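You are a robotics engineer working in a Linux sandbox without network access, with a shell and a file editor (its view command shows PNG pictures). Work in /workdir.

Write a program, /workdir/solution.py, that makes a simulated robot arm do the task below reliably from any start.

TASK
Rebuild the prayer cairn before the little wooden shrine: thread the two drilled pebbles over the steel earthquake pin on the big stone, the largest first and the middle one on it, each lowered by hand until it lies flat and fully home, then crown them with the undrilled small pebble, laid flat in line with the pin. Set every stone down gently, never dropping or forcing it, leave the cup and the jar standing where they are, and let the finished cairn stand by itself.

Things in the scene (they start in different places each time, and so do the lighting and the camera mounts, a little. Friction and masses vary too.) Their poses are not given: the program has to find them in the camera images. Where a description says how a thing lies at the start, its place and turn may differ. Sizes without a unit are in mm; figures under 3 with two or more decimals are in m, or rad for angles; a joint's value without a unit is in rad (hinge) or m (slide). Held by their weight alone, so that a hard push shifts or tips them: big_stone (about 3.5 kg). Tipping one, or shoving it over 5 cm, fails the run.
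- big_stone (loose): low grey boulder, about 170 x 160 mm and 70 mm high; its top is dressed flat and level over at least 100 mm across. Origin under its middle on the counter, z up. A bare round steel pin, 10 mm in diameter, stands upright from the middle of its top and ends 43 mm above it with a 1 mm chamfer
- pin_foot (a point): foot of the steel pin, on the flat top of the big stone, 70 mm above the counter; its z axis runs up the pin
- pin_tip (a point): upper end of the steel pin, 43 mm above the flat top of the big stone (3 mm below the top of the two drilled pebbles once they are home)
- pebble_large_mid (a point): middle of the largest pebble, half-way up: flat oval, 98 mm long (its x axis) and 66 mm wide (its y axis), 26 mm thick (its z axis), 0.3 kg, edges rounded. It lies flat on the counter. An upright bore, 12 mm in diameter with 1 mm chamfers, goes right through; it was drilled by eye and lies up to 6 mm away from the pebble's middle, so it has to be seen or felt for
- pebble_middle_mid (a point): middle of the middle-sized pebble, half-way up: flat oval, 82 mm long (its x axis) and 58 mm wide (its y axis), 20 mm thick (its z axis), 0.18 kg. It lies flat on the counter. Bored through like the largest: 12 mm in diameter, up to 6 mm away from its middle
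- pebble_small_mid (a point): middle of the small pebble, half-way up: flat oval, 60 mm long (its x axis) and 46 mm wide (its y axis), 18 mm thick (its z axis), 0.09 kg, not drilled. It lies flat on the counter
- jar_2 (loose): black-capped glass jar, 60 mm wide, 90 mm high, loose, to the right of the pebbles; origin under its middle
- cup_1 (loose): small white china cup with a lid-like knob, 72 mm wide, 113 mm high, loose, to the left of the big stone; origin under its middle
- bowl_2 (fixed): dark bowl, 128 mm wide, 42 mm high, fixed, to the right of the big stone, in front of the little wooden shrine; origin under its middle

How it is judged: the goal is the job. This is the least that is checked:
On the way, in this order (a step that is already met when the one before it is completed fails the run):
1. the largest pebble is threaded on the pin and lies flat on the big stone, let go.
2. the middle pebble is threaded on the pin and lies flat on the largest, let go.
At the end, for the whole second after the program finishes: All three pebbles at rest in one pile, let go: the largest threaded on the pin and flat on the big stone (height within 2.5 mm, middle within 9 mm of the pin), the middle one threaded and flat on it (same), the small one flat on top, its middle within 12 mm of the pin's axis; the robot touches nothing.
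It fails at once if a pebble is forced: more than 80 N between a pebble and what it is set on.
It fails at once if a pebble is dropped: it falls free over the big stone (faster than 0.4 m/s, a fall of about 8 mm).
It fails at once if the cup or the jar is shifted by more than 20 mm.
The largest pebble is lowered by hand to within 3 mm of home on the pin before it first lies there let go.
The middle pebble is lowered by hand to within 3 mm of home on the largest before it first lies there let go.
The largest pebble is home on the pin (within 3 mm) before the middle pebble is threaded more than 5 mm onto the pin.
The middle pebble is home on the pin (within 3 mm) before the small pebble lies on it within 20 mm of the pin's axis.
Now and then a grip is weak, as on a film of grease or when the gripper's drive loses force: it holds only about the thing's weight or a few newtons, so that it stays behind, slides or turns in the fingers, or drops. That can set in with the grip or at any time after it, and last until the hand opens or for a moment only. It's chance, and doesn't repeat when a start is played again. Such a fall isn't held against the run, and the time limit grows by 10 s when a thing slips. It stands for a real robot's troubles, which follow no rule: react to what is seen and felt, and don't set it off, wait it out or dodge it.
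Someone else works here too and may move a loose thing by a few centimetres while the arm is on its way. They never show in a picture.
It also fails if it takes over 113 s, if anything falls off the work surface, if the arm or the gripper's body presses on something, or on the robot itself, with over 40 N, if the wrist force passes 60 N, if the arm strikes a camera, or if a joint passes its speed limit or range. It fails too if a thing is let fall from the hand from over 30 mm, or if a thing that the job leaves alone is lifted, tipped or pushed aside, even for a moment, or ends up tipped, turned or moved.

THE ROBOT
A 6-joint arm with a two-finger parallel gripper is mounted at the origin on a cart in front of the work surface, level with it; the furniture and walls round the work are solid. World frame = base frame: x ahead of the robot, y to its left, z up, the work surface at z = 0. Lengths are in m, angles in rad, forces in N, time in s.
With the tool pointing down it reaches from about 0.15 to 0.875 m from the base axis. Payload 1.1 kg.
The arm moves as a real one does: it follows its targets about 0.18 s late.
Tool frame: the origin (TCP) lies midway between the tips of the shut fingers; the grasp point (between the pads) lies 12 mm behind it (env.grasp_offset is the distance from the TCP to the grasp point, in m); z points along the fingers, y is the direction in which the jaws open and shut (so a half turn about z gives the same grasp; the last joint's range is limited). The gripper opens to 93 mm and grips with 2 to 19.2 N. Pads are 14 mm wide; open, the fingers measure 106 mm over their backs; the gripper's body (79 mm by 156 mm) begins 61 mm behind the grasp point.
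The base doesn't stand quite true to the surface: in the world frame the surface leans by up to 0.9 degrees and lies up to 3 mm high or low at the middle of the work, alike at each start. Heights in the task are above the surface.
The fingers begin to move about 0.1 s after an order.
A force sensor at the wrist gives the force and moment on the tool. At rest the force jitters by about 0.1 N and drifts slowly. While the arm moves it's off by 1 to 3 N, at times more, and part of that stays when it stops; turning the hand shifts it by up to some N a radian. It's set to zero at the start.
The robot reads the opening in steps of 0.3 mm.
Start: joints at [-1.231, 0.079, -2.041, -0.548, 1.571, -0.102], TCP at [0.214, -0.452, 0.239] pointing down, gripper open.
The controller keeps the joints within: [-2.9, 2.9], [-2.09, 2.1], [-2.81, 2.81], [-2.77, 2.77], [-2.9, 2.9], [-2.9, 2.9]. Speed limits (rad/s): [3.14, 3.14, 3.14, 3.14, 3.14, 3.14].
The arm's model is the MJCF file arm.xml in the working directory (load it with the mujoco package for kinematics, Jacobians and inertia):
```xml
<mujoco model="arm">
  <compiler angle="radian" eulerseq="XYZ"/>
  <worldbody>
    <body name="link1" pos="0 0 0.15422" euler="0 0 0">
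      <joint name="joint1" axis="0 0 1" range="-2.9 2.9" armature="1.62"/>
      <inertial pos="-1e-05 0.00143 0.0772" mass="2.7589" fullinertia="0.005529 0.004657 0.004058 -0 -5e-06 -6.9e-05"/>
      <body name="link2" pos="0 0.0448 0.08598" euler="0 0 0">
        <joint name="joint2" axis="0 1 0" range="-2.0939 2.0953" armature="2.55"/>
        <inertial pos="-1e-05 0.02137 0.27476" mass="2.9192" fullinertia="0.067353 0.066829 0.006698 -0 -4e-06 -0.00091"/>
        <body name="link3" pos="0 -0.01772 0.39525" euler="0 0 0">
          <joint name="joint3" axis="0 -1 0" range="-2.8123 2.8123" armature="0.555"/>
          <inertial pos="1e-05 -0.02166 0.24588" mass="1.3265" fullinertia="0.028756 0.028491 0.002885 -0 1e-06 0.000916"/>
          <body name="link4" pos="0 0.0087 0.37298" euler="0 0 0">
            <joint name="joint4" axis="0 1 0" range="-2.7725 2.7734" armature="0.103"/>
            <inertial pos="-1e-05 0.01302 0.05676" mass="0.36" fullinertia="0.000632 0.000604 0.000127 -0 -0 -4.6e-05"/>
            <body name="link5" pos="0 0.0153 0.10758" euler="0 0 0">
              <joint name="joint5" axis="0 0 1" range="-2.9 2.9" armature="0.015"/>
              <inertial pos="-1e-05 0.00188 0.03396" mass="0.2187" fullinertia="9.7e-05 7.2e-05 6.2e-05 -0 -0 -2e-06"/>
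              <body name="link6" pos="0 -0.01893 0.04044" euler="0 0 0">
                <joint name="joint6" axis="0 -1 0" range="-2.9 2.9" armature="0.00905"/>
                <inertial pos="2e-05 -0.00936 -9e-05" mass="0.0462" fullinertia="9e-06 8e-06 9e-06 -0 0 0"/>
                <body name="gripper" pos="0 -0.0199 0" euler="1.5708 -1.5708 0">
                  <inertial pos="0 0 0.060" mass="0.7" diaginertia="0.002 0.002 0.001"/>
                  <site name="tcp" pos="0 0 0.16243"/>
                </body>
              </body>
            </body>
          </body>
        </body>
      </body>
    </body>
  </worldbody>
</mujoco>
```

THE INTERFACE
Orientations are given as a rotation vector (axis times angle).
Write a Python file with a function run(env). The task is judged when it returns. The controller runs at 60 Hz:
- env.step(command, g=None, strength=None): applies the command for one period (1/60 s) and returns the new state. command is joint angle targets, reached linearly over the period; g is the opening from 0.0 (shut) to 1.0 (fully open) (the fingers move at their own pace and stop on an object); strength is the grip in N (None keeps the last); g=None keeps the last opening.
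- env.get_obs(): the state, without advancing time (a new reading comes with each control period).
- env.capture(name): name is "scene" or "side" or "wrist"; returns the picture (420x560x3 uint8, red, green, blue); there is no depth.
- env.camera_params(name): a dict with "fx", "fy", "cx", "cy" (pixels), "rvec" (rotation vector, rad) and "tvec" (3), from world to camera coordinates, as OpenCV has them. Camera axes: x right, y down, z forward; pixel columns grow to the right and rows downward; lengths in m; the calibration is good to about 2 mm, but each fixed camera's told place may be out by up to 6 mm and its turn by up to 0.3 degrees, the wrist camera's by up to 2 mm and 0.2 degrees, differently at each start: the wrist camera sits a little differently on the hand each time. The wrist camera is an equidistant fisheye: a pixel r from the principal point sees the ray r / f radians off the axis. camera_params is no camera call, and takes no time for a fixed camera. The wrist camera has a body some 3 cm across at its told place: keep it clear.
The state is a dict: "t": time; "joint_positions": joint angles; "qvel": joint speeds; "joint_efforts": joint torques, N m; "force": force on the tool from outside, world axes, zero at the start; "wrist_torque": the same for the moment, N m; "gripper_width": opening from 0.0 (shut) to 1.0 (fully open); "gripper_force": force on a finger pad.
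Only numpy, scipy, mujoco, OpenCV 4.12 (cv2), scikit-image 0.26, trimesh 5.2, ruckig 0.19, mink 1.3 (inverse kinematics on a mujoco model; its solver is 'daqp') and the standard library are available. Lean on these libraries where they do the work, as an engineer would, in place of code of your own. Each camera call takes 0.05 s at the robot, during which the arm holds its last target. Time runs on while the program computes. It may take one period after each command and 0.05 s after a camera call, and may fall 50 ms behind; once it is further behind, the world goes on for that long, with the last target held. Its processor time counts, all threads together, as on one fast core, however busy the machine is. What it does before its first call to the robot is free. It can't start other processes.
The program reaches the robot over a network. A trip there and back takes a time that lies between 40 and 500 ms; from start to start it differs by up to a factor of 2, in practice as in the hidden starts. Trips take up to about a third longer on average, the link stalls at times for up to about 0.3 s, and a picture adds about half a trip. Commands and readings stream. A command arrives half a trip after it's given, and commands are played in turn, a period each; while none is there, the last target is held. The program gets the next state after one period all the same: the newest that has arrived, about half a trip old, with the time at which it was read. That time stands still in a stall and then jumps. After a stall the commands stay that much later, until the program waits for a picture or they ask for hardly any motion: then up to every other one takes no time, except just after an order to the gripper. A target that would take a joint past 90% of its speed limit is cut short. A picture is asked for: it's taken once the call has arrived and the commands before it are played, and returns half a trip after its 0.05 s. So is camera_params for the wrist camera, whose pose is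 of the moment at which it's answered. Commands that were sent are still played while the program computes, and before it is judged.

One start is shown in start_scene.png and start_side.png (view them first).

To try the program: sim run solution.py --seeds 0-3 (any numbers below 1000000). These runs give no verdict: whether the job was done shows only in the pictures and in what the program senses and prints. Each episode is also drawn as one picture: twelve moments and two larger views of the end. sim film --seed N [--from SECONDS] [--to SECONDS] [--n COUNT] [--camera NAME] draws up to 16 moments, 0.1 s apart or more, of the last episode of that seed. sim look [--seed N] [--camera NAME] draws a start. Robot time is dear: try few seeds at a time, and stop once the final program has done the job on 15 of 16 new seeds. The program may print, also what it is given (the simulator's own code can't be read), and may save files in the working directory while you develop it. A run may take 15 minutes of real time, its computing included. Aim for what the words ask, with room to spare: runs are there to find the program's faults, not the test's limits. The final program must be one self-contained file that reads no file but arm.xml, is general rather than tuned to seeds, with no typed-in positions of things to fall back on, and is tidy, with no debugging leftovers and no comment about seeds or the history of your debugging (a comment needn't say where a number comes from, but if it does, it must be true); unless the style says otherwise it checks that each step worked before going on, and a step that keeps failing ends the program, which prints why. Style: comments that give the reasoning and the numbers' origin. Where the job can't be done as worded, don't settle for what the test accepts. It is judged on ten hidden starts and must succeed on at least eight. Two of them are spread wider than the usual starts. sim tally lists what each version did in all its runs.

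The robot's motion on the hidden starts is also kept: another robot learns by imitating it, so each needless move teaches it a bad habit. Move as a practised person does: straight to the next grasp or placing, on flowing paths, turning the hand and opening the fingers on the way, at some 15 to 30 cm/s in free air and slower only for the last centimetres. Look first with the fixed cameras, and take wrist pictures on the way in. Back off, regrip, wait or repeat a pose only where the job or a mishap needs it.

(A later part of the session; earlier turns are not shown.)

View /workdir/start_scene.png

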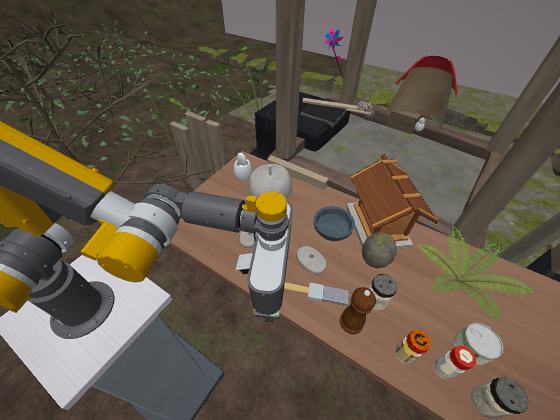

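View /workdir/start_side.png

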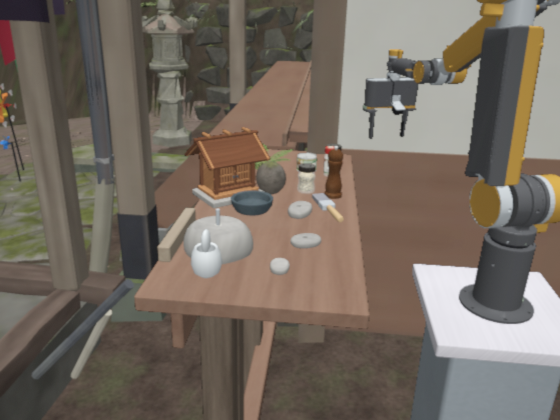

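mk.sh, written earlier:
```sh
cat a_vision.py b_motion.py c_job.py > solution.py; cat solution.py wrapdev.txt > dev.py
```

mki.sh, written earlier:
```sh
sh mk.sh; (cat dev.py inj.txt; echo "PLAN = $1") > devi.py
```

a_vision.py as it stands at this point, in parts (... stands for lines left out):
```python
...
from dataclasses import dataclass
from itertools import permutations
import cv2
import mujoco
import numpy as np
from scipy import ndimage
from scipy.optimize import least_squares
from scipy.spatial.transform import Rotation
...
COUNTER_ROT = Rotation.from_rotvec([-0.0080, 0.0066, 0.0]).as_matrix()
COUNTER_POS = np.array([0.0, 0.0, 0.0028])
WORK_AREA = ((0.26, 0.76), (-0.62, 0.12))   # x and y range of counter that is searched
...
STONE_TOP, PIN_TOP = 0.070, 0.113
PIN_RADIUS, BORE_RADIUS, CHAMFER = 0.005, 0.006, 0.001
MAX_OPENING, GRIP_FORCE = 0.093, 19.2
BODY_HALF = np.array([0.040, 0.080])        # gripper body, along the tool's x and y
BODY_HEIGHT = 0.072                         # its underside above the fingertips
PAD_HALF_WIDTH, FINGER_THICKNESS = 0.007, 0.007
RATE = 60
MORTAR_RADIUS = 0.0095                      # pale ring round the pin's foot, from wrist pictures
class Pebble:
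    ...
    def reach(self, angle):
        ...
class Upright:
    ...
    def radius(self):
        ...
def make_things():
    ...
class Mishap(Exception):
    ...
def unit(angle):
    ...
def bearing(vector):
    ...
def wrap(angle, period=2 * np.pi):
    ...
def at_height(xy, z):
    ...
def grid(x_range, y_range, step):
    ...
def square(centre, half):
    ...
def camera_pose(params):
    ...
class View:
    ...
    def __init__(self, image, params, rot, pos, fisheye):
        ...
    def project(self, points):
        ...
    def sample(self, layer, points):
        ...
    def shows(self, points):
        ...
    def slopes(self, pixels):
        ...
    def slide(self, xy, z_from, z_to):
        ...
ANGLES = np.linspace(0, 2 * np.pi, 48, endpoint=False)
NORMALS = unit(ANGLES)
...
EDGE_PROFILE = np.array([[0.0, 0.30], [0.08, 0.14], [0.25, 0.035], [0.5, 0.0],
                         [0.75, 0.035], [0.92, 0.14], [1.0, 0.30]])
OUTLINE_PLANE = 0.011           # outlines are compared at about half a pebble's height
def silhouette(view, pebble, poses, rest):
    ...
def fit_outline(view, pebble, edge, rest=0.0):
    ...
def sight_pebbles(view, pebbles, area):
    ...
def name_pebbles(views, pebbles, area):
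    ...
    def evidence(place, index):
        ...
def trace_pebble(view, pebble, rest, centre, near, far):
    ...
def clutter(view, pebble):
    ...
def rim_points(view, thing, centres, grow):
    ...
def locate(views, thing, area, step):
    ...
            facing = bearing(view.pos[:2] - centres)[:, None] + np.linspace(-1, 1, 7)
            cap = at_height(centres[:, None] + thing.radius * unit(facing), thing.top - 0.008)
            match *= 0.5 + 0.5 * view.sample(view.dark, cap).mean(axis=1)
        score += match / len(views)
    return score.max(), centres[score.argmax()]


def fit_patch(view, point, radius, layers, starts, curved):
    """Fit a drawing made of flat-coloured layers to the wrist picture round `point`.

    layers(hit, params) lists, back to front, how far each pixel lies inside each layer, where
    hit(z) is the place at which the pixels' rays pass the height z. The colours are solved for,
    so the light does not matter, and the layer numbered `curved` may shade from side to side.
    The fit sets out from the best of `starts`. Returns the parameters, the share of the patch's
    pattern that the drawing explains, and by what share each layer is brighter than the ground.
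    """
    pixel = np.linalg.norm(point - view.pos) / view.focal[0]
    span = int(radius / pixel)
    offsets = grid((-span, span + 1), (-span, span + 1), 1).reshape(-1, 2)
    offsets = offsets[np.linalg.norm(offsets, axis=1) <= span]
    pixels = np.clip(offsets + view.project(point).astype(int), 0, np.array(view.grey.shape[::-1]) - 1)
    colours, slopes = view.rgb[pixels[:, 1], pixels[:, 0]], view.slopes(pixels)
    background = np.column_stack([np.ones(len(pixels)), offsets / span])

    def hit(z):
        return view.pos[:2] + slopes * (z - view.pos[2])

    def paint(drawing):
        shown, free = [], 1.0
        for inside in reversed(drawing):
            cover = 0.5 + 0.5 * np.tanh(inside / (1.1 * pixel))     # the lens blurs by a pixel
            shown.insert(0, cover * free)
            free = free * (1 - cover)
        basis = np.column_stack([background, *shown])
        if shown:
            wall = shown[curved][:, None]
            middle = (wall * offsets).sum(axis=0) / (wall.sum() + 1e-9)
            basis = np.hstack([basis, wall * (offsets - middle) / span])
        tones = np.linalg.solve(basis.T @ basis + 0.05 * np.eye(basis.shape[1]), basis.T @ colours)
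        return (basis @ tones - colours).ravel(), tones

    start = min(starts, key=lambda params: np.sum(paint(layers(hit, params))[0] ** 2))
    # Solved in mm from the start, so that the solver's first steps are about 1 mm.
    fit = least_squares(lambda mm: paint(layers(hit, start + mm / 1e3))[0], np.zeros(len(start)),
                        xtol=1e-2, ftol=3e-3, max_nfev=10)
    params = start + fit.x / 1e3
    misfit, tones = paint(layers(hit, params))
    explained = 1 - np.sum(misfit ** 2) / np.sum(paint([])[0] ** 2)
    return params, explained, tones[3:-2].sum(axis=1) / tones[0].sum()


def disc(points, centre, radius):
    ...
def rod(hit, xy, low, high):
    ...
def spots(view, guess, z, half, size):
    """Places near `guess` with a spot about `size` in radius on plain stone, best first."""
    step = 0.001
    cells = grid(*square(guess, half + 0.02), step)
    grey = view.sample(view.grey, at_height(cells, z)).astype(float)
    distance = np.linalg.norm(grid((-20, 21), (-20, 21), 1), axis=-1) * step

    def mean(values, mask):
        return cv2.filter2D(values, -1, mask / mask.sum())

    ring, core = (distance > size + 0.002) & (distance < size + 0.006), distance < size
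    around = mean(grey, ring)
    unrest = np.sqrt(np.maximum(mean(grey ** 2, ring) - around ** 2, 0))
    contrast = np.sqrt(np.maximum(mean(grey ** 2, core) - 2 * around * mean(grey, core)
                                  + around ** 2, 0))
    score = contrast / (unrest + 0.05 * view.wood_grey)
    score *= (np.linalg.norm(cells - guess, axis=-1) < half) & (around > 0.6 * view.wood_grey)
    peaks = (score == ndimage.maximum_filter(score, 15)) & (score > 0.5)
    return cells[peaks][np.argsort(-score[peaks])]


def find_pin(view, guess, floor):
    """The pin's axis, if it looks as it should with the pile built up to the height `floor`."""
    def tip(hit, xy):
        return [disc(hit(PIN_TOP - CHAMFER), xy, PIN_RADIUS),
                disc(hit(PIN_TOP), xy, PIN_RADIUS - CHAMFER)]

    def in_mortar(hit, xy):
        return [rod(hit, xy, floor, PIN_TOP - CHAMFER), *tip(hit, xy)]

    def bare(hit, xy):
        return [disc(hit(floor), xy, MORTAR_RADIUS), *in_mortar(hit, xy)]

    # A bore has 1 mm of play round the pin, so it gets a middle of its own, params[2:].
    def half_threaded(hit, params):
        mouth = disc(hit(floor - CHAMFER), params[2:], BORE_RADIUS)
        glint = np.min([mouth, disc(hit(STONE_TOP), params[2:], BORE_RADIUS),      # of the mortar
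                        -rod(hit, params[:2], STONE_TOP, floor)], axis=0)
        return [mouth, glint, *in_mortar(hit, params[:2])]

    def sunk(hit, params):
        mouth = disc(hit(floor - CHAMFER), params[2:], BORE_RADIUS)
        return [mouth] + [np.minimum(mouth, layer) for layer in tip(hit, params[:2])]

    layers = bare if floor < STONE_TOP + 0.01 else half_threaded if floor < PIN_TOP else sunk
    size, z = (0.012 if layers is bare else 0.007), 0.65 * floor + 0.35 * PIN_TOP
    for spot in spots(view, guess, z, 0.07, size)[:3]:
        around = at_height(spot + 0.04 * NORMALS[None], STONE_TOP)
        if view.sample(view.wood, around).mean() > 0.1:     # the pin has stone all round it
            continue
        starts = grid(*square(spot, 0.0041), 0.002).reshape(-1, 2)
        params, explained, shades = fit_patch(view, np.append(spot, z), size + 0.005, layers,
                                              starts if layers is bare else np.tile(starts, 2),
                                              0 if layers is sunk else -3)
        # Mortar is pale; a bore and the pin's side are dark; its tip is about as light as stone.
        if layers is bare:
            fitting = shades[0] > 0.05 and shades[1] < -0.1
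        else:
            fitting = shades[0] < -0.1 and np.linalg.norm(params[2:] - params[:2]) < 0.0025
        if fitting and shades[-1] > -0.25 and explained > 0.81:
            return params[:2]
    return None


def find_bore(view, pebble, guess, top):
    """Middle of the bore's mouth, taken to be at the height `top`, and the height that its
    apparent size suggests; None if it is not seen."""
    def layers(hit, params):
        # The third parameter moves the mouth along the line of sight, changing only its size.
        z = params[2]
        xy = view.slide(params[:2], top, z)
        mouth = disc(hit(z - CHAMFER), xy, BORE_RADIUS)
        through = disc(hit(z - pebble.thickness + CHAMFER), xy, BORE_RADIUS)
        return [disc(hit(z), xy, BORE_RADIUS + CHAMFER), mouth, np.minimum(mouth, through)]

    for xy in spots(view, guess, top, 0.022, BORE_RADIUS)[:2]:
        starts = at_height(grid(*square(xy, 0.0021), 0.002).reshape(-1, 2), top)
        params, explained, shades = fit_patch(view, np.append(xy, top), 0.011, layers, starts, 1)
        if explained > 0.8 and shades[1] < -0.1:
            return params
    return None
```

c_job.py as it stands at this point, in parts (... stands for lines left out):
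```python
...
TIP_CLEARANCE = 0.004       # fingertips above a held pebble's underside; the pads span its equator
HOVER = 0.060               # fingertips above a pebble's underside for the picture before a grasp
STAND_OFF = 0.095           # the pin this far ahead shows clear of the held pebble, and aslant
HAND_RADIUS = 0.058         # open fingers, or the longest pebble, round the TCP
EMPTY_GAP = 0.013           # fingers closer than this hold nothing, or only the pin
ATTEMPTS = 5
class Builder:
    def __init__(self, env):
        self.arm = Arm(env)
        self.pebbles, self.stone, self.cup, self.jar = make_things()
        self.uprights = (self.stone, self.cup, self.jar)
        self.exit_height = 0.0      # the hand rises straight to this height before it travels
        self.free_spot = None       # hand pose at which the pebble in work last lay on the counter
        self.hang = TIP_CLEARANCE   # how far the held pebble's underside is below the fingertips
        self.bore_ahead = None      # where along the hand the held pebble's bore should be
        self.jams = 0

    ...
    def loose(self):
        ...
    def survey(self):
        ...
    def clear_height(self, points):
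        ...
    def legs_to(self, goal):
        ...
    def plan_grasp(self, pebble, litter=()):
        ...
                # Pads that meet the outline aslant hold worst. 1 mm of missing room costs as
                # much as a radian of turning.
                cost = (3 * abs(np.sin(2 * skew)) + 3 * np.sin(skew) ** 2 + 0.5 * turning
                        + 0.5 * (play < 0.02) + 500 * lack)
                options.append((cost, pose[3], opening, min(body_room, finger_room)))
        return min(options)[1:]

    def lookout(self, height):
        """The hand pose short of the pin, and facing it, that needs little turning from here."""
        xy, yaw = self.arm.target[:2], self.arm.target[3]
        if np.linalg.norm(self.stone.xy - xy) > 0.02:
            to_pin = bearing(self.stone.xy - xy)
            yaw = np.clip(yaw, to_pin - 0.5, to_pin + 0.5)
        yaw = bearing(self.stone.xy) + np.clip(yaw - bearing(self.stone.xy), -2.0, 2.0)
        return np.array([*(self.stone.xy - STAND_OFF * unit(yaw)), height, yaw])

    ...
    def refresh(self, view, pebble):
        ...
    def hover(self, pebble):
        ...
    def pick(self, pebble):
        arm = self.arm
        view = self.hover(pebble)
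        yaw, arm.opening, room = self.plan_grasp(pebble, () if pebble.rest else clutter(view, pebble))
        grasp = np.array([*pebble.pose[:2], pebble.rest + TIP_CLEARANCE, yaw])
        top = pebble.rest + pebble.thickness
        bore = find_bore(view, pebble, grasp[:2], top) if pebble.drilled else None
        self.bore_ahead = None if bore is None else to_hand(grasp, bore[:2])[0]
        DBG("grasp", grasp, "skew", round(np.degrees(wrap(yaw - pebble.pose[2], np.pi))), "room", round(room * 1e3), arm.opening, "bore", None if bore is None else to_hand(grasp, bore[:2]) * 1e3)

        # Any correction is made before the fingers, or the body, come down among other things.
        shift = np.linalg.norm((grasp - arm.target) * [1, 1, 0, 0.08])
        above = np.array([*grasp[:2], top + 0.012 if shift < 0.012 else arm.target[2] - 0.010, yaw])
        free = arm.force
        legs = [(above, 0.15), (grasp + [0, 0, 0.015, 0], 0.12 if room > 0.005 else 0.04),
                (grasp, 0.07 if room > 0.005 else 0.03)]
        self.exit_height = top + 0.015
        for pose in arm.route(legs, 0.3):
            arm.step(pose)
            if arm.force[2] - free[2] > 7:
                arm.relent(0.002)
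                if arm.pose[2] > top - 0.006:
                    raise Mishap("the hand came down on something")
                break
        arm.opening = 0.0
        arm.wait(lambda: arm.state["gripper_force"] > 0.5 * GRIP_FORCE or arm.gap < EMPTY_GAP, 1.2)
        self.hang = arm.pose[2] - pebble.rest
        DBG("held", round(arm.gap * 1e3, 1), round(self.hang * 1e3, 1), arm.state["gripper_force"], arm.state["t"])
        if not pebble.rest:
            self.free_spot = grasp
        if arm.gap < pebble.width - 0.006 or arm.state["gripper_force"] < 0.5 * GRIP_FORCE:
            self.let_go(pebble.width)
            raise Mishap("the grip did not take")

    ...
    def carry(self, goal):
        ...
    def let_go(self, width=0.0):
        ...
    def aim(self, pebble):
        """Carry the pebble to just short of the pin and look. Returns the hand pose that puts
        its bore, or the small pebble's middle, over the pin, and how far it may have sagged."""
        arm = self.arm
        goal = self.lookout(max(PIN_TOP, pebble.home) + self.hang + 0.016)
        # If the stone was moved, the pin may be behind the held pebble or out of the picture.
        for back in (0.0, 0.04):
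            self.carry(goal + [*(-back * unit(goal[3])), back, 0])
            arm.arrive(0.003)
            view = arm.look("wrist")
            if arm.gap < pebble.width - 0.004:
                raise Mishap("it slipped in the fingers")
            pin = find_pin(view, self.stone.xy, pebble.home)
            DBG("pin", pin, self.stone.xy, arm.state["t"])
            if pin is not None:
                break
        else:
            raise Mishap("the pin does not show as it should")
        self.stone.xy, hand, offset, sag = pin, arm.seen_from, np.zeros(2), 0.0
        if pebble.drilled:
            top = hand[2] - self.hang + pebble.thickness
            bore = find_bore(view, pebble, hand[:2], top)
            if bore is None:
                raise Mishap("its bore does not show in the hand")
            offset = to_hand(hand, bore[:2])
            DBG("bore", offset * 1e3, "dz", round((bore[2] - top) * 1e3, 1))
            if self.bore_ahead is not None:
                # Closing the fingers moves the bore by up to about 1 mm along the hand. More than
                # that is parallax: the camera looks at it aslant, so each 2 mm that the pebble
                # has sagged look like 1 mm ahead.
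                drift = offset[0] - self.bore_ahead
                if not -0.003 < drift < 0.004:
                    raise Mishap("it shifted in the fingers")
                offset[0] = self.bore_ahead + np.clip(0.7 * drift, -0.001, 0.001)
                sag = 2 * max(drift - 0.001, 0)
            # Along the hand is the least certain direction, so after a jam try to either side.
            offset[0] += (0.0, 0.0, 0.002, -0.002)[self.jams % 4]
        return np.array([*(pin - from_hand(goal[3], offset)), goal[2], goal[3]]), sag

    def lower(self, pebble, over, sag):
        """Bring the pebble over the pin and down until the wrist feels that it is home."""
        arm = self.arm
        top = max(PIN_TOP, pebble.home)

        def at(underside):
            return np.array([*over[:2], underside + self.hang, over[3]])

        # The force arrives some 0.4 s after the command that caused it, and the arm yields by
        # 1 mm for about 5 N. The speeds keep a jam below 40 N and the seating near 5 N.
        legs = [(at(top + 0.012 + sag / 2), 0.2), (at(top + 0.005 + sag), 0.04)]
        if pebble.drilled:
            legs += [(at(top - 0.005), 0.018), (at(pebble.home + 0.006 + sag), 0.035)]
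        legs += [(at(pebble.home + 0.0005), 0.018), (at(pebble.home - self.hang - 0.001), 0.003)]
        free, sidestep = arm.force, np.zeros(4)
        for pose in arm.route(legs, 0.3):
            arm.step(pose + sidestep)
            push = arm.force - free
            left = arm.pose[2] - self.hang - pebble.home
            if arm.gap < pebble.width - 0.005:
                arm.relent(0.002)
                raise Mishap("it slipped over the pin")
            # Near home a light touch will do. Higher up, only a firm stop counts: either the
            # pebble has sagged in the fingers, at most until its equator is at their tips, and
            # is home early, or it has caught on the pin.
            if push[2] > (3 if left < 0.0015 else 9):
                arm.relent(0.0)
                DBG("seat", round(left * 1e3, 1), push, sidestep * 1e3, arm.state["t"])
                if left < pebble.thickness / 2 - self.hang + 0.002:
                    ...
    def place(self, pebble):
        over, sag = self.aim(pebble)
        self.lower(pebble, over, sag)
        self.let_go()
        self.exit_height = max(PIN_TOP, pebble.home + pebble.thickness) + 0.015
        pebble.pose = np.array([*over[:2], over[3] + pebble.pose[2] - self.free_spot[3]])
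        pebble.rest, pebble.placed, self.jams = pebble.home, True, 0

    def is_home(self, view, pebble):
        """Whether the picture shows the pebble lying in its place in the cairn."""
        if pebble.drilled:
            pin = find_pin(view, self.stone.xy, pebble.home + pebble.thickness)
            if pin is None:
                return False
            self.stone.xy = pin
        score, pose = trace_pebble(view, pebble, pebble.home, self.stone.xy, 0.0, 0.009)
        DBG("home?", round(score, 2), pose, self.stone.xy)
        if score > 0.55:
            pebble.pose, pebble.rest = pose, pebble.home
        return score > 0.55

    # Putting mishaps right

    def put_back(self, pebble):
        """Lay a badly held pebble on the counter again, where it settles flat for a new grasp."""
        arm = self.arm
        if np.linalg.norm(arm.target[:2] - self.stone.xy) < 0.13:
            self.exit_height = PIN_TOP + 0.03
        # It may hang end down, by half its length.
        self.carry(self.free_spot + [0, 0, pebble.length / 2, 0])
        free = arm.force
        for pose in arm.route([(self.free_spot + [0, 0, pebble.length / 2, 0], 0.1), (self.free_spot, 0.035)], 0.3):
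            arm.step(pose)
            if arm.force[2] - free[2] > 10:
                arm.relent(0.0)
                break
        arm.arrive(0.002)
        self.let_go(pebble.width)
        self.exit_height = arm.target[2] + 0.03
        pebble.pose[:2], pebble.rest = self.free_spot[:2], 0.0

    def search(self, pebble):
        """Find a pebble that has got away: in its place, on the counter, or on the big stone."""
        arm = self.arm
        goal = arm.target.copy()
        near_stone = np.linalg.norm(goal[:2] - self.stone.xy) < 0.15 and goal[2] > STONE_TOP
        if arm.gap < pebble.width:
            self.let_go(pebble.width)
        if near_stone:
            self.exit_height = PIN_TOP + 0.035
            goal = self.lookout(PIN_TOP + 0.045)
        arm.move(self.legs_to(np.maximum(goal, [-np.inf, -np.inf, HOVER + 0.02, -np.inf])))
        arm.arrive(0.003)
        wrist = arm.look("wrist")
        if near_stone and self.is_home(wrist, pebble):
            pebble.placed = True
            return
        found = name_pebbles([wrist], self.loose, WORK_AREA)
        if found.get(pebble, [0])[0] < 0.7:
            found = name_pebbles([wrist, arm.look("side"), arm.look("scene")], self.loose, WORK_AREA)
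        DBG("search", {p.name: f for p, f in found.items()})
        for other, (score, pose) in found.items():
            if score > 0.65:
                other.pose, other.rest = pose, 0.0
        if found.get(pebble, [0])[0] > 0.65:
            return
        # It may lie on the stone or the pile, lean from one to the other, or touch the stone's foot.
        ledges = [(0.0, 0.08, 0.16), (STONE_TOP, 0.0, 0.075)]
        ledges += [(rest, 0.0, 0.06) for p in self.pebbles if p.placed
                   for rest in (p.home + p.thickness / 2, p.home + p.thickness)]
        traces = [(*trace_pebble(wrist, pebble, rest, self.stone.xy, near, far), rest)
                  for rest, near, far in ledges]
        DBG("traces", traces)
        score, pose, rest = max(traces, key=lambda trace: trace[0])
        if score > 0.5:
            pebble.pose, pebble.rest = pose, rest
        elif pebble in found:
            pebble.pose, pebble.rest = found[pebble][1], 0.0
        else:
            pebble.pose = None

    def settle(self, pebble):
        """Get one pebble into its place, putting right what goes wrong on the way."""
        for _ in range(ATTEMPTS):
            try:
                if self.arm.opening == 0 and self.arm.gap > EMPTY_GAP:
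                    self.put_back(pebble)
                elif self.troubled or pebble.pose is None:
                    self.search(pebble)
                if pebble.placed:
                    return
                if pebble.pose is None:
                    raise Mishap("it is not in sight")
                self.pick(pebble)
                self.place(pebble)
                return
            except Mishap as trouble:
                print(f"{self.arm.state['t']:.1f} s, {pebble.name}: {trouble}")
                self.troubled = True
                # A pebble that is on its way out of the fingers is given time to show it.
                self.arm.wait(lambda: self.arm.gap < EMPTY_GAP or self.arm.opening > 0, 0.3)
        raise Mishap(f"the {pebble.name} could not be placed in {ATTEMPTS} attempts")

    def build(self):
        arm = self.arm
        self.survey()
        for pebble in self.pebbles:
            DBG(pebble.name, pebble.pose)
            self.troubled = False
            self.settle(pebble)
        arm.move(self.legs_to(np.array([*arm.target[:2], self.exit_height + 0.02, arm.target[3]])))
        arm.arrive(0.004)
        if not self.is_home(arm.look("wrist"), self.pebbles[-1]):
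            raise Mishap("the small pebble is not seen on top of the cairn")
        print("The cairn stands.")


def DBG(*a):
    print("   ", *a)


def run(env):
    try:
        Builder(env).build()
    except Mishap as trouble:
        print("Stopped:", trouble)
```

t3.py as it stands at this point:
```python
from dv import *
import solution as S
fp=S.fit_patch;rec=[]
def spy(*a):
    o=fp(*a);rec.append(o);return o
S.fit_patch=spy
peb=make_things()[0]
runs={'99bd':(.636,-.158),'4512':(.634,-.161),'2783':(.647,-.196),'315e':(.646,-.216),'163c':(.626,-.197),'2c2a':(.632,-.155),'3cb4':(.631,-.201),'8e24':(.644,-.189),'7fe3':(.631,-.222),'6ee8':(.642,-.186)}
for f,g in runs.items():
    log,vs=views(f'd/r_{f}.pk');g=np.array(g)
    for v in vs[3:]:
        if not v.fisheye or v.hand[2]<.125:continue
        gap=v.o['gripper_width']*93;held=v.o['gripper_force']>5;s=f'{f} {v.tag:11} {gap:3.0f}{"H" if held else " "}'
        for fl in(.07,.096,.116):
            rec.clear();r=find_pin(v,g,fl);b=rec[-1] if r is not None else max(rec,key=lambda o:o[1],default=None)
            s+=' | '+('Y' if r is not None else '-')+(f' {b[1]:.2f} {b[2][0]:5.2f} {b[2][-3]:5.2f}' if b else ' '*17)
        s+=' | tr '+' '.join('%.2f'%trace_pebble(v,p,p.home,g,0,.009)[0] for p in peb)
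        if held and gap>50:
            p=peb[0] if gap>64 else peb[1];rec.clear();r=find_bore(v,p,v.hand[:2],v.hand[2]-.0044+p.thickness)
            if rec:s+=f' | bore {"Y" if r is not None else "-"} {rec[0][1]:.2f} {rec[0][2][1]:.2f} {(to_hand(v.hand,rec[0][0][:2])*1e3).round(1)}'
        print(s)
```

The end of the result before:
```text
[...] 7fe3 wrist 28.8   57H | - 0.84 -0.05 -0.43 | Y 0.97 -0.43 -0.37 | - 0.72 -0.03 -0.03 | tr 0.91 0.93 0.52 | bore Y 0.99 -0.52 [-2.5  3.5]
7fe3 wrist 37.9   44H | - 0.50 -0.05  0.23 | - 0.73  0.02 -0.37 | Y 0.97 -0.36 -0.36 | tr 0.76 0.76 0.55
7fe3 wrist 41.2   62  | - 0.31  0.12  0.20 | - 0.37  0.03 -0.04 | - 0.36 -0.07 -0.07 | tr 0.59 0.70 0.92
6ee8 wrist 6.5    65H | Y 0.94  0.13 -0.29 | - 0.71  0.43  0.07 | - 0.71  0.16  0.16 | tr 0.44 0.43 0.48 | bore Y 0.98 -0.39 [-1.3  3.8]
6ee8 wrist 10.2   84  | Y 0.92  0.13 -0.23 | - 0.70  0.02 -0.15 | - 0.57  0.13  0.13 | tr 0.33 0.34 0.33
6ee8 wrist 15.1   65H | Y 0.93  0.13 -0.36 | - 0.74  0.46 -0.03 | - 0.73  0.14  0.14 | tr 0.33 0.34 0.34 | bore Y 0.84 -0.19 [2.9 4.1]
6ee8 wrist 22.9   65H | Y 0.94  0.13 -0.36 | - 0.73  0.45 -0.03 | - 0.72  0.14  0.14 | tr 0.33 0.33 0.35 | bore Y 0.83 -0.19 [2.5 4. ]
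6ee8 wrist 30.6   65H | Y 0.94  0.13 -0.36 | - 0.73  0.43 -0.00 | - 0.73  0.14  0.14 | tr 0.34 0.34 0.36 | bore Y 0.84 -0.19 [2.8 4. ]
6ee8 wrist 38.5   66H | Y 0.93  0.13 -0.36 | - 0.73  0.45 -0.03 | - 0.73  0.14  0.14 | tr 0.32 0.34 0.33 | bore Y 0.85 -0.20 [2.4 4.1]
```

```bash
cd /workdir; python - <<'E'
s=open('a_vision.py').read()
s=s.replace("starts, curved):","starts, wall, degree):")
s=s.replace("and the layer numbered `curved` may shade from side to side.","and the layer numbered `wall`, a curved face, is shaded by a\n    polynomial of the given degree.")
s=s.replace("    The fit sets out from the best of `starts`. Returns the parameters, the share of the patch's\n    pattern that the drawing explains, and by what share each layer is brighter than the ground.","    The fit sets out from the best of `starts`. Returns the parameters, the share of the patch's\n    pattern that the drawing explains, and by what share each layer is brighter than the ground.")
s=s.replace('''            wall = shown[curved][:, None]
            middle = (wall * offsets).sum(axis=0) / (wall.sum() + 1e-9)
            basis = np.hstack([basis, wall * (offsets - middle) / span])
''','''            face = shown[wall]
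            mean = face @ shading / (face.sum() + 1e-9)
            basis = np.hstack([basis, face[:, None] * (shading - mean)])
''').replace("tones[3:-2].sum(axis=1)","tones[3:-shading.shape[1]].sum(axis=1)")
s=s.replace('''    background = np.column_stack([np.ones(len(pixels)), offsets / span])
''','''    u, v = offsets.T / span
    background = np.column_stack([np.ones(len(pixels)), u, v])
    shading = np.column_stack([u, v] if degree == 1 else [u, v, u * u, u * v, v * v])
''')
s=s.replace("0 if layers is sunk else -3)","0 if layers is sunk else -3, 1)").replace("0.011, layers, starts, 1)","0.011, layers, starts, 1, 2)")
s=s.replace("if explained > 0.8 and shades[1] < -0.1:","if explained > 0.7 and abs(params[2] - top) < 0.025:").replace("params, explained, shades = fit_patch(view, np.append(xy, top)","params, explained, _ = fit_patch(view, np.append(xy, top)")
s=s.replace("(score > 0.5)\n    return cells","(score > 0.3)\n    return cells")
s=s.replace('''    """The pin's axis, if it looks as it should with the pile built up to the height `floor`."""''','''    """Look for the pin as it appears with the pile built up to the height `floor`.
    Returns how well that fits, and the pin's axis; (0, None) if it is not seen so."""''')
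s=s.replace('''            return params[:2]
    return None
''','''            return explained, params[:2]
    return 0.0, None
''')
s=s.replace("fitting = shades[0] > 0.05 and shades[1] < -0.1","fitting = shades[0] > 0.04 and shades[1] < shades[0] - 0.1").replace("explained > 0.81","explained > 0.8")
s=s.replace('''    """Middle of the bore's mouth, taken to be at the height `top`, and the height that its
    apparent size suggests; None if it is not seen."""''','''    """Middle of the bore's mouth, taken to be at the height `top`; None if it is not seen."""''').replace("            return params\n","            return params[:2]\n")
open('a_vision.py','w').write(s)

s=open('c_job.py').read()
s=s.replace("bore[:2]","bore").replace(''', "dz", round((bore[2] - top) * 1e3, 1))''',')')
s=s.replace("            pin = find_pin(view, self.stone.xy, pebble.home)\n            DBG(\"pin\", pin,","            fit, pin = find_pin(view, self.stone.xy, pebble.home)\n            DBG(\"pin\", round(fit, 2), pin,")
s=s.replace('''            offset[0] += (0.0, 0.0, 0.002, -0.002)[self.jams % 4]
''','''            offset[0] += (0.0, 0.0, 0.002, -0.002)[self.jams % 4]
        else:
            score, pose = trace_pebble(view, pebble, hand[2] - self.hang, hand[:2], 0.0, 0.008)
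            DBG("in hand", round(score, 2), to_hand(hand, pose[:2]) * 1e3)
            if score < 0.6:
                raise Mishap("it turned in the fingers")
            offset = to_hand(hand, pose[:2])
''')
s=s.replace("if left < pebble.thickness / 2 - self.hang + 0.002:","if left < pebble.thickness - self.hang - 0.004:")
s=s.replace('''            # pebble has sagged in the fingers, at most until its equator is at their tips, and
            # is home early, or it has caught on the pin.''','''            # pebble has sagged in the fingers, at most to its rounded upper edge, and is home
            # early, or it has caught on the pin.''')
s=s.replace("        self.hang = arm.pose[2] - pebble.rest\n","        self.hang, self.skew = arm.pose[2] - pebble.rest, pebble.pose[2] - yaw\n")
s=s.replace("        self.bore_ahead = None      #","        self.skew = 0.0             # angle from the hand's yaw to the held pebble's long axis\n        self.bore_ahead = None      #")
s=s.replace("over[3] + pebble.pose[2] - self.free_spot[3]","over[3] + self.skew")
s=s.replace("pebble.pose[:2], pebble.rest = self.free_spot[:2], 0.0","pebble.pose, pebble.rest = np.append(self.free_spot[:2], self.free_spot[3] + self.skew), 0.0")
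s=s.replace("def lookout(self, height):","def lookout(self, stand_off, height):").replace("self.stone.xy - STAND_OFF * unit(yaw)","self.stone.xy - stand_off * unit(yaw)").replace("self.lookout(max(PIN_TOP","self.lookout(STAND_OFF, max(PIN_TOP")
a=s.index("    def is_home(");b=s.index("    # Putting mishaps right")
s=s[:a]+'''    def threaded(self, view):
        """How many pebbles the picture shows on the pin; None if the pin is covered."""
        fits = [find_pin(view, self.stone.xy, pebble.home) for pebble in self.pebbles]
        DBG("levels", fits)
        count = int(np.argmax([fit for fit, _ in fits]))
        if fits[count][1] is None:
            return None
        self.stone.xy = fits[count][1]
        return count

    def crowned(self, view):
        """Whether the picture shows the small pebble lying flat over the pin, hiding it."""
        small = self.pebbles[-1]
        score, pose = trace_pebble(view, small, small.home, self.stone.xy, 0.0, 0.009)
        DBG("crowned?", round(score, 2), pose, self.stone.xy)
        return score > 0.65 and find_pin(view, self.stone.xy, small.home)[1] is None

    def withdraw(self):
        """Lift the hand clear of the finished cairn and see that it stands."""
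        arm = self.arm
        arm.move(self.legs_to(np.array([*arm.target[:2], self.exit_height + 0.02, arm.target[3]])))
        arm.arrive(0.004)
        if not self.crowned(arm.look("wrist")):
            self.pebbles[-1].placed = False
            raise Mishap("it does not lie on top of the cairn")

'''+s[b:]
a=s.index("    def search(");b=s.index("def DBG")
s=s[:a]+'''    def search(self, pebble):
        """Find a pebble that has got away: on the counter, in its place, or on the big stone."""
        arm = self.arm
        if arm.gap < pebble.width:
            self.let_go(pebble.width)
        goal = arm.target.copy()
        goal[2] = max(goal[2], HOVER + 0.02)
        # Further back than usual, from where the pin's height above the pile is plain to see.
        overview = self.lookout(0.115, PIN_TOP + 0.045)
        by_stone = np.linalg.norm(goal[:2] - self.stone.xy) < 0.13
        if by_stone:
            self.exit_height, goal = max(self.exit_height, PIN_TOP + 0.025), overview
        arm.move(self.legs_to(goal))
        arm.arrive(0.003)
        views = [arm.look("wrist")]
        found = name_pebbles(views, self.loose, WORK_AREA)
        if found.get(pebble, [0])[0] < 0.7:
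            views += [arm.look("side"), arm.look("scene")]
            found = name_pebbles(views, self.loose, WORK_AREA)
        DBG("search", {p.name: f for p, f in found.items()})
        pebble.pose = None
        for other, (score, pose) in found.items():
            if score > 0.65:
                other.pose, other.rest = pose, 0.0
        if pebble.pose is not None:
            return
        if not by_stone:
            arm.move(self.legs_to(overview))
            arm.arrive(0.003)
            views[0] = arm.look("wrist")
        self.search_stone(views[0], pebble)
        if pebble.pose is None and not pebble.placed and pebble in found:
            pebble.pose, pebble.rest = found[pebble][1], 0.0

    def search_stone(self, view, pebble):
        """Look for the pebble where its colour doesn't set it apart."""
        count = self.threaded(view)
        if (count or 0) > self.pebbles.index(pebble) or not pebble.drilled and self.crowned(view):
            _, pebble.pose = trace_pebble(view, pebble, pebble.home, self.stone.xy, 0.0, 0.009)
            pebble.rest, pebble.placed = pebble.home, True
            return
        # It may touch the stone's foot, lie on the stone or the pile, lean from one to the
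        # other, or be perched on the pin. While the pin shows, outlines round it are the pile's.
        inner = 0.0 if count is None else 0.015
        ledges = [(0.0, 0.09, 0.16), (STONE_TOP, 0.03, 0.075)]
        ledges += [(rest, inner, 0.06) for p in self.pebbles if p.placed
                   for rest in (p.home + p.thickness / 2, p.home + p.thickness)]
        if count is None and pebble.drilled:
            ledges += [(rest, 0.0, 0.03) for rest in (PIN_TOP - 0.015, PIN_TOP)]
        traces = [(*trace_pebble(view, pebble, rest, self.stone.xy, near, far), rest)
                  for rest, near, far in ledges]
        DBG("traces", traces)
        score, pose, rest = max(traces, key=lambda trace: trace[0])
        if score > 0.55:
            pebble.pose, pebble.rest = pose, rest

    # The whole job

    def settle(self, pebble):
        """Get one pebble into its place, putting right what goes wrong on the way."""
        arm = self.arm
        for attempt in range(ATTEMPTS):
            try:
                if arm.opening == 0 and arm.gap > EMPTY_GAP:
                    self.put_back(pebble)
                elif attempt or pebble.pose is None:
                    self.search(pebble)
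                if pebble.placed:
                    return
                if pebble.pose is None:
                    raise Mishap("it is not in sight")
                self.pick(pebble)
                self.place(pebble)
                if not self.loose:
                    self.withdraw()
                return
            except Mishap as trouble:
                print(f"{arm.state['t']:.1f} s, {pebble.name}: {trouble}")
                # A pebble on its way out of the fingers takes a moment to show that it is gone.
                arm.wait(lambda: arm.gap < EMPTY_GAP or arm.opening > 0, 0.3)
        raise Mishap(f"the {pebble.name} could not be placed in {ATTEMPTS} attempts")

    def build(self):
        self.survey()
        for pebble in self.pebbles:
            DBG(pebble.name, pebble.pose)
            self.settle(pebble)
        print("The cairn stands.")


'''+s[b:]
open('c_job.py','w').write(s)
E
sh mk.sh; sed -i 's/r=find_pin(v,g,fl);/r=find_pin(v,g,fl)[1];/; s/^        print(s)/        if held and gap<50:s+=" inhand "+" ".join("%.2f"%trace_pebble(v,peb[2],v.hand[2]-.0044-d,v.hand[:2],0,.008)[0] for d in(0,.005,.015))\n        print(s)/' t3.py; OMP_NUM_THREADS=1 python t3.py | grep H
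```

```text
99bd wrist 7.5    65H | Y 0.95  0.18 -0.36 | - 0.81  0.70 -0.05 | - 0.80  0.18  0.18 | tr 0.33 0.34 0.34 | bore Y 0.99 -0.41 [ 4.4 -1.1]
99bd wrist 16.8   57H | - 0.67 -0.02 -0.26 | Y 0.95 -0.34 -0.25 | Y 0.80 -0.23 -0.23 | tr 0.94 0.94 0.60 | bore Y 0.99 -0.48 [ 2.1 -1.2]
99bd wrist 18.1   57H | - 0.78  0.00 -0.25 | Y 0.97 -0.34 -0.33 | - 0.86 -0.07 -0.07 | tr 0.88 0.87 0.48 | bore Y 0.99 -0.47 [ 2.1 -1.2]
99bd wrist 26.4   44H | - 0.39  0.00  0.02 | - 0.58  0.00 -0.35 | Y 0.96 -0.40 -0.40 | tr 0.84 0.88 0.69 inhand 0.99 1.00 0.83
4512 wrist 8.2    65H | Y 0.93  0.29 -0.37 | - 0.77  0.84  0.18 | - 0.77  0.36  0.36 | tr 0.39 0.37 0.42 | bore Y 1.00 -0.53 [-2.2  4.6]
4512 wrist 19.1   58H | - 0.67 -0.17  0.20 | Y 0.96 -0.42 -0.32 | - 0.91 -0.31 -0.31 | tr 0.94 0.95 0.69 | bore Y 0.99 -0.56 [-2.8  4.2]
4512 wrist 28.2   44H | - 0.52  0.74  0.08 | - 0.59  0.09 -0.43 | Y 0.97 -0.50 -0.50 | tr 0.95 0.92 0.70 inhand 0.96 1.00 0.79
2783 wrist 7.1    65H | Y 0.91  0.29 -0.34 | - 0.80  0.89  0.18 | - 0.81  0.36  0.36 | tr 0.41 0.40 0.42 | bore Y 0.99 -0.45 [ 4.6 -2.1]
2783 wrist 17.1   62H | - 0.60 -0.01 -0.17 | Y 0.96 -0.35 -0.36 | - 0.87 -0.28 -0.28 | tr 0.83 0.75 0.49 | bore Y 0.99 -0.43 [-1.3  4.9]
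2783 wrist 25.9   44H | - 0.38  0.05  0.04 | - 0.63 -0.05 -0.33 | Y 0.95 -0.35 -0.35 | tr 0.61 0.79 0.58 inhand 1.00 0.99 0.73
315e wrist 8.2    65H | Y 0.91  0.39 -0.25 | - 0.69  0.95  0.30 | - 0.71  0.48  0.48 | tr 0.30 0.34 0.33 | bore Y 0.99 -0.39 [ 5.5 -2.4]
315e wrist 17.5   57H | - 0.79 -0.03 -0.34 | Y 0.96 -0.39 -0.31 | - 0.92 -0.32 -0.32 | tr 0.97 0.84 0.61 | bore Y 0.99 -0.38 [ 2.4 -3.2]
315e wrist 26.6   59H | - 0.36 -0.06 -0.14 | - 0.73 -0.51 -0.25 | Y 0.97 -0.43 -0.43 | tr 0.81 0.89 0.54 | bore - 0.39 0.07 [21.8 -0.4]
163c wrist 7.3    65H | Y 0.90  0.35 -0.24 | - 0.61  0.03 -0.17 | - 0.57  0.42  0.42 | tr 0.37 0.38 0.28 | bore Y 0.97 -0.33 [ 4.3 -2.5]
163c wrist 16.8   57H | - 0.77 -0.06  0.32 | Y 0.94 -0.55 -0.08 | - 0.87 -0.08 -0.08 | tr 0.89 0.86 0.61 | bore Y 0.99 -0.45 [-2.   3.6]
163c wrist 26.2   44H | - 0.50 -0.20  0.19 | - 0.90 -0.48 -0.42 | Y 0.96 -0.59 -0.59 | tr 0.76 0.79 0.68 inhand 0.98 0.98 0.69
2c2a wrist 13.3   65H | Y 0.92  0.31 -0.31 | - 0.65  0.39  0.06 | - 0.61  0.35  0.35 | tr 0.31 0.31 0.31 | bore Y 1.00 -0.57 [ 3.8 -1.6]
2c2a wrist 23.4   57H | - 0.71 -0.01 -0.34 | Y 0.97 -0.39 -0.35 | Y 0.80 -0.30 -0.30 | tr 0.95 0.96 0.71 | bore Y 0.99 -0.56 [ 2.2 -1.6]
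2c2a wrist 32.1   44H | - 0.39 -0.12  0.12 | - 0.58  0.02 -0.46 | Y 0.97 -0.50 -0.50 | tr 0.84 0.94 0.71 inhand 0.99 1.00 0.76
3cb4 wrist 15.9   72H | Y 0.93  0.29 -0.26 | - 0.60 -0.14 -0.19 | - 0.55  0.34  0.34 | tr 0.33 0.36 0.31 | bore Y 0.98 -0.43 [-1.1 -4.5]
8e24 wrist 13.2   65H | Y 0.96  0.12 -0.50 | - 0.79 -0.36 -0.48 | - 0.82  0.10  0.10 | tr 0.33 0.38 0.36 | bore Y 0.99 -0.48 [3.6 3.7]
8e24 wrist 28.8   57H | - 0.68 -0.07 -0.16 | Y 0.98 -0.45 -0.43 | Y 0.95 -0.37 -0.37 | tr 0.85 0.79 0.51 | bore Y 0.99 -0.53 [-2.2 -2.5]
7fe3 wrist 7.2    65H | Y 0.92  0.21 -0.30 | - 0.69 -0.19 -0.25 | - 0.56  0.23  0.23 | tr 0.33 0.37 0.32 | bore Y 1.00 -0.55 [ 3.3 -2.4]
7fe3 wrist 17.0   57H | - 0.85 -0.05 -0.43 | Y 0.97 -0.43 -0.38 | - 0.92 -0.36 -0.36 | tr 0.91 0.93 0.52 | bore Y 0.99 -0.52 [-2.3  3.5]
7fe3 wrist 28.8   57H | - 0.84 -0.05 -0.43 | Y 0.97 -0.43 -0.37 | - 0.72 -0.03 -0.03 | tr 0.91 0.93 0.52 | bore Y 0.99 -0.52 [-2.5  3.5]
7fe3 wrist 37.9   44H | - 0.50 -0.05  0.23 | - 0.73  0.02 -0.37 | Y 0.97 -0.36 -0.36 | tr 0.76 0.76 0.55 inhand 1.00 1.00 0.74
6ee8 wrist 6.5    65H | Y 0.94  0.13 -0.29 | - 0.71  0.43  0.07 | - 0.71  0.16  0.16 | tr 0.44 0.43 0.48 | bore Y 0.98 -0.39 [-1.3  3.9]
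6ee8 wrist 15.1   65H | Y 0.93  0.13 -0.36 | - 0.74  0.46 -0.03 | - 0.73  0.14  0.14 | tr 0.33 0.34 0.34 | bore Y 0.96 -0.21 [2.4 3.5]
6ee8 wrist 22.9   65H | Y 0.94  0.13 -0.36 | - 0.73  0.45 -0.03 | - 0.72  0.14  0.14 | tr 0.33 0.33 0.35 | bore Y 0.96 -0.21 [2.  3.5]
6ee8 wrist 30.6   65H | Y 0.94  0.13 -0.36 | - 0.73  0.43 -0.00 | - 0.73  0.14  0.14 | tr 0.34 0.34 0.36 | bore Y 0.97 -0.21 [2.4 3.5]
6ee8 wrist 38.5   66H | Y 0.93  0.13 -0.36 | - 0.73  0.45 -0.03 | - 0.73  0.14  0.14 | tr 0.32 0.34 0.33 | bore Y 0.96 -0.21 [2.  3.5]
```

```bash
cd /workdir; sed -i 's/if score < 0.6:\n                raise Mishap("it turned/X/' c_job.py; python - <<'E'
s=open('c_job.py').read()
s=s.replace('''if score < 0.6:
                raise Mishap("it turned''','''if score < 0.75:
                raise Mishap("it turned''')
open('c_job.py','w').write(s)
E
sed -i 's/np.linalg.norm(a.target\[:2\] - b.stone.xy) < d and a.target\[2\] < z/np.linalg.norm(a.pose[:2] - b.stone.xy) < d and a.pose[2] < z/' inj.txt
sh mki.sh "[[(.08,1)],[(.08,1)],[(.08,1)]]"; sim run devi.py --seeds 23,24 | grep -v "grasp \|held\|  bore\|drawn"
sh mki.sh "[[(.05,1)],[(.05,1)],[(.06,1)]]"; sim run devi.py --seeds 25,26 | grep -v "grasp \|held\|  bore\|drawn"
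```

```text
seed 23: ran (59.01 s, 1.25 s of it while the program computed)
  peaks (forces smoothed over 0.04 s; joint_speed as a share of its limit): {'wrist_N': 30.36, 'joint_speed': 0.69}; upsets: ['pebble_large was moved 27 mm at 2.0 s']
  printed:
        large pebble [ 0.437  -0.3007  2.2515]
        seen 1.0 [ 0.4545 -0.2835  2.2253] 3.2833
        pin 0.94 [ 0.6415 -0.1855] [ 0.632 -0.188] 6.5083
      INJECT large pebble 0.08 1 7.2833
    8.2 s, large pebble: it slipped over the pin
        search {'large pebble': (np.float64(0.6275946356286942), array([ 0.4798, -0.4269,  0.2356])), 'middle pebble': (np.float64(0.9189985015303019), array([0.5164, 0.0085, 1.5708])), 'small pebble': (np.float64(0.9497045712965608), array([ 0.3684, -0.2193,  1.2566]))}
        levels [(0.0, None), (np.float64(0.9594553679773596), array([ 0.6412, -0.1852])), (0.0, None)]
        middle pebble [0.5164 0.0085 1.5708]
        refresh cup 1.0 0.94 [-0.006 -0.006]
        seen 0.75 [0.515  0.0071 1.5708] 13.5917
        pin 0.89 [ 0.6411 -0.1844] [ 0.6412 -0.1852] 16.8583
      INJECT middle pebble 0.08 1 17.4833
    18.2 s, middle pebble: it slipped over the pin
        search {'middle pebble': (np.float64(0.7553293179027588), array([ 0.5392, -0.0662,  2.9583])), 'small pebble': (np.float64(0.9463798675630049), array([ 0.3683, -0.2193,  1.2566]))}
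        refresh cup 0.41 0.81 [-0.012  0.018]
        seen 1.0 [ 0.5381 -0.0652  2.8798] 22.9167
        pin 0.89 [ 0.6409 -0.1847] [ 0.6411 -0.1844] 29.125
        seat -0.0 [-1.0862  0.0673  3.3693] [0. 0. 0. 0.] 31.875
        small pebble [ 0.3683 -0.2193  1.2566]
        seen 0.9 [ 0.3682 -0.2215  1.2566] 34.4
        pin 0.95 [ 0.6412 -0.1855] [ 0.6409 -0.1847] 37.7583
        in hand 0.98 [-1.6109  1.1853]
      INJECT small pebble 0.08 1 38.3167
    39.0 s, small pebble: it slipped over the pin
        seen 0.91 [ 0.3654 -0.2415  1.2828] 45.075
    47.4 s, small pebble: it slipped out of the fingers
        search {'small pebble': (np.float64(0.9475031709545085), array([ 0.3676, -0.2394,  1.2566]))}
        seen 0.87 [ 0.3678 -0.2416  1.2566] 50.7667
        pin 0.94 [ 0.6413 -0.1854] [ 0.6412 -0.1855] 54.0167
        in hand 0.97 [-0.7628  0.6466]
        seat 1.2 [-0.6583  0.1674  3.194 ] [0. 0. 0. 0.] 55.85
        crowned? 0.82 [ 0.6413 -0.1844  0.7854] [ 0.6413 -0.1854]
    The cairn stands.
    saved d/r_7b4b.pk
seed 24: ran (52.44 s, 0.75 s of it while the program computed)
  peaks (forces smoothed over 0.04 s; joint_speed as a share of its limit): {'wrist_N': 13.01, 'joint_speed': 0.53}; upsets: ['pebble_large was moved 35 mm at 3.0 s']
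  printed:
        large pebble [ 0.4112 -0.1118  1.0734]
        seen 0.95 [ 0.3793 -0.1251  1.0734] 4.3917
        pin 0.93 [ 0.6345 -0.2054] [ 0.632 -0.2  ] 8.1583
      INJECT large pebble 0.08 1 8.8
    9.6 s, large pebble: it slipped over the pin
        search {'large pebble': (np.float64(0.7225157320788691), array([ 0.6621, -0.3385, -0.1047])), 'middle pebble': (np.float64(0.9514491411129059), array([ 0.3995, -0.2603,  0.288 ])), 'small pebble': (np.float64(0.9711274583518472), array([ 0.4047, -0.359 ,  2.0159]))}
        seen 0.94 [ 0.6612 -0.3405 -0.0785] 15.0583
        pin 0.92 [ 0.6317 -0.2036] [ 0.6345 -0.2054] 18.75
        seat -0.0 [-3.2066 -0.3823  3.105 ] [0. 0. 0. 0.] 22.3083
        middle pebble [ 0.3995 -0.2603  0.288 ]
        seen 0.98 [ 0.3999 -0.2605  0.288 ] 25.5333
        pin 0.96 [ 0.6331 -0.2033] [ 0.6317 -0.2036] 29.0417
      INJECT middle pebble 0.08 1 29.8
    30.6 s, middle pebble: it slipped over the pin
        search {'middle pebble': (np.float64(0.9694646233596443), array([ 0.4983, -0.1835,  2.8798])), 'small pebble': (np.float64(0.9705791065703422), array([ 0.4028, -0.357 ,  2.042 ]))}
        seen 0.98 [ 0.4989 -0.1847  2.8798] 34.5
        pin 0.96 [ 0.6341 -0.204 ] [ 0.6331 -0.2033] 37.7
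        seat -0.1 [-0.9463  0.3051  3.0834] [0. 0. 0. 0.] 40.575
        small pebble [ 0.4028 -0.357   2.042 ]
        seen 0.97 [ 0.4053 -0.36    2.0159] 43.45
        pin 0.98 [ 0.6333 -0.2037] [ 0.6341 -0.204 ] 47.0167
        in hand 0.99 [-0.8064  2.0856]
      INJECT small pebble 0.08 1 47.65
        seat 2.7 [-3.0195  1.0746  9.2011] [0. 0. 0. 0.] 48.9917
        crowned? 0.78 [ 0.6353 -0.2057  0.    ] [ 0.6333 -0.2037]
    The cairn stands.
    saved d/r_04b6.pk
2 run
seed 25: ran (44.83 s, 1.73 s of it while the program computed)
  peaks (forces smoothed over 0.04 s; joint_speed as a share of its limit): {'wrist_N': 24.3, 'joint_speed': 0.55}
  printed:
        large pebble [ 0.442  -0.2952  2.1729]
        seen 0.91 [ 0.4461 -0.2974  2.1729] 3.3833
        pin 0.93 [ 0.6284 -0.2383] [ 0.62  -0.248] 6.375
      INJECT large pebble 0.05 1 7.125
    8.0 s, large pebble: it slipped over the pin
        search {'large pebble': (np.float64(0.6134453159390955), array([ 0.4909, -0.4919,  0.288 ])), 'middle pebble': (np.float64(0.9563807456020195), array([ 0.331 , -0.2864,  2.5133])), 'small pebble': (np.float64(0.9588612934136721), array([ 0.379 , -0.1741,  2.7227]))}
        levels [(0.0, None), (np.float64(0.9779840185998517), array([ 0.6283, -0.2382])), (0.0, None)]
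        middle pebble [ 0.331  -0.2864  2.5133]
        seen 0.94 [ 0.335  -0.2887  2.5395] 12.9417
        pin 0.96 [ 0.6281 -0.2382] [ 0.6283 -0.2382] 16.2333
      INJECT middle pebble 0.05 1 17.0333
    17.7 s, middle pebble: it slipped over the pin
        search {'middle pebble': (np.float64(0.7987892879960459), array([ 0.4609, -0.4933,  1.6493])), 'small pebble': (np.float64(0.9615316731755587), array([ 0.379 , -0.1741,  2.6965]))}
        refresh jar 0.76 0.92 [0.006 0.006]
        seen 1.0 [ 0.4679 -0.4643  0.6545] 22.4667
    24.7 s, middle pebble: the hand came down on something
        search {'middle pebble': (np.float64(0.8081287023083147), array([ 0.461 , -0.493 ,  1.6493])), 'small pebble': (np.float64(0.9650290365088545), array([ 0.3791, -0.1742,  2.6965]))}
        refresh jar 0.74 0.7 [0.006 0.   ]
        seen 1.0 [ 0.462  -0.513   0.1309] 27.95
    29.6 s, middle pebble: the hand came down on something
        search {'middle pebble': (np.float64(0.749268189890628), array([ 0.4632, -0.4954,  1.6493])), 'small pebble': (np.float64(0.9656639517544088), array([ 0.379 , -0.1741,  2.6965]))}
        refresh jar 0.84 0.62 [0.006 0.006]
        seen 1.0 [ 0.4552 -0.4714  2.618 ] 33.1833
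    37.7 s, middle pebble: the grip did not take
        search {'middle pebble': (np.float64(0.7640036478212848), array([ 0.4741, -0.4866,  1.6493])), 'small pebble': (np.float64(0.961278186763307), array([ 0.3791, -0.1742,  2.6965]))}
        refresh jar 0.4 0.87 [0.018 0.012]
        seen 1.0 [ 0.4731 -0.4626  0.1309] 41.4583
    43.3 s, middle pebble: the hand came down on something
    Stopped: the middle pebble could not be placed in 5 attempts
    saved d/r_3b53.pk
seed 26: ran (33.93 s, 1.25 s of it while the program computed)
  peaks (forces smoothed over 0.04 s; joint_speed as a share of its limit): {'wrist_N': 22.92, 'joint_speed': 0.46}
  printed:
        large pebble [ 0.4913 -0.2532  1.8326]
        seen 0.85 [ 0.4875 -0.2479  1.8326] 4.0
        pin 0.94 [ 0.635  -0.2197] [ 0.632 -0.212] 7.3917
      INJECT large pebble 0.05 1 8.2333
    9.1 s, large pebble: it slipped over the pin
        search {'large pebble': (np.float64(0.6229597940712571), array([ 0.4714, -0.4301,  0.2356])), 'middle pebble': (np.float64(0.9512536050636179), array([ 0.5891, -0.0426,  2.3038])), 'small pebble': (np.float64(0.9218430874984044), array([ 0.3944, -0.2076,  0.5498]))}
        levels [(0.0, None), (np.float64(0.9679027870819381), array([ 0.6352, -0.2191])), (0.0, None)]
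        middle pebble [ 0.5891 -0.0426  2.3038]
        refresh cup 0.65 0.6 [0.    0.006]
        seen 0.94 [ 0.5846 -0.0382  2.2777] 14.1917
        pin 0.97 [ 0.6357 -0.2183] [ 0.6352 -0.2191] 17.775
      INJECT middle pebble 0.05 1 18.6167
    19.4 s, middle pebble: it slipped over the pin
        search {'middle pebble': (np.float64(0.7926292280534506), array([ 0.449 , -0.4527,  1.6232])), 'small pebble': (np.float64(0.9204028573787796), array([ 0.3944, -0.2076,  0.5498]))}
        refresh jar 0.72 0.91 [0. 0.]
        seen 0.0 [ 0.449  -0.4527  1.6232] 24.7917
    24.8 s, middle pebble: it is not where it was seen
        search {'middle pebble': (np.float64(0.7913258364343596), array([ 0.449 , -0.4529,  1.6232])), 'small pebble': (np.float64(0.9239178957594918), array([ 0.3944, -0.2076,  0.5498]))}
        refresh jar 0.71 0.88 [0. 0.]
        seen 0.0 [ 0.449  -0.4529  1.6232] 27.3167
    27.3 s, middle pebble: it is not where it was seen
        search {'middle pebble': (np.float64(0.7981090657258297), array([ 0.4489, -0.4529,  1.597 ])), 'small pebble': (np.float64(0.9260372506249429), array([ 0.3944, -0.2076,  0.5498]))}
        refresh jar 0.73 0.83 [0. 0.]
        seen 0.0 [ 0.4489 -0.4529  1.597 ] 30.05
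    30.1 s, middle pebble: it is not where it was seen
        search {'middle pebble': (np.float64(0.7956614051708629), array([ 0.449 , -0.4529,  1.6232])), 'small pebble': (np.float64(0.9248026045017168), array([ 0.3944, -0.2076,  0.5498]))}
        refresh jar 0.74 0.85 [0. 0.]
        seen 0.0 [ 0.449  -0.4529  1.6232] 32.4583
    32.5 s, middle pebble: it is not where it was seen
    Stopped: the middle pebble could not be placed in 5 attempts
    saved d/r_2350.pk
2 run
```

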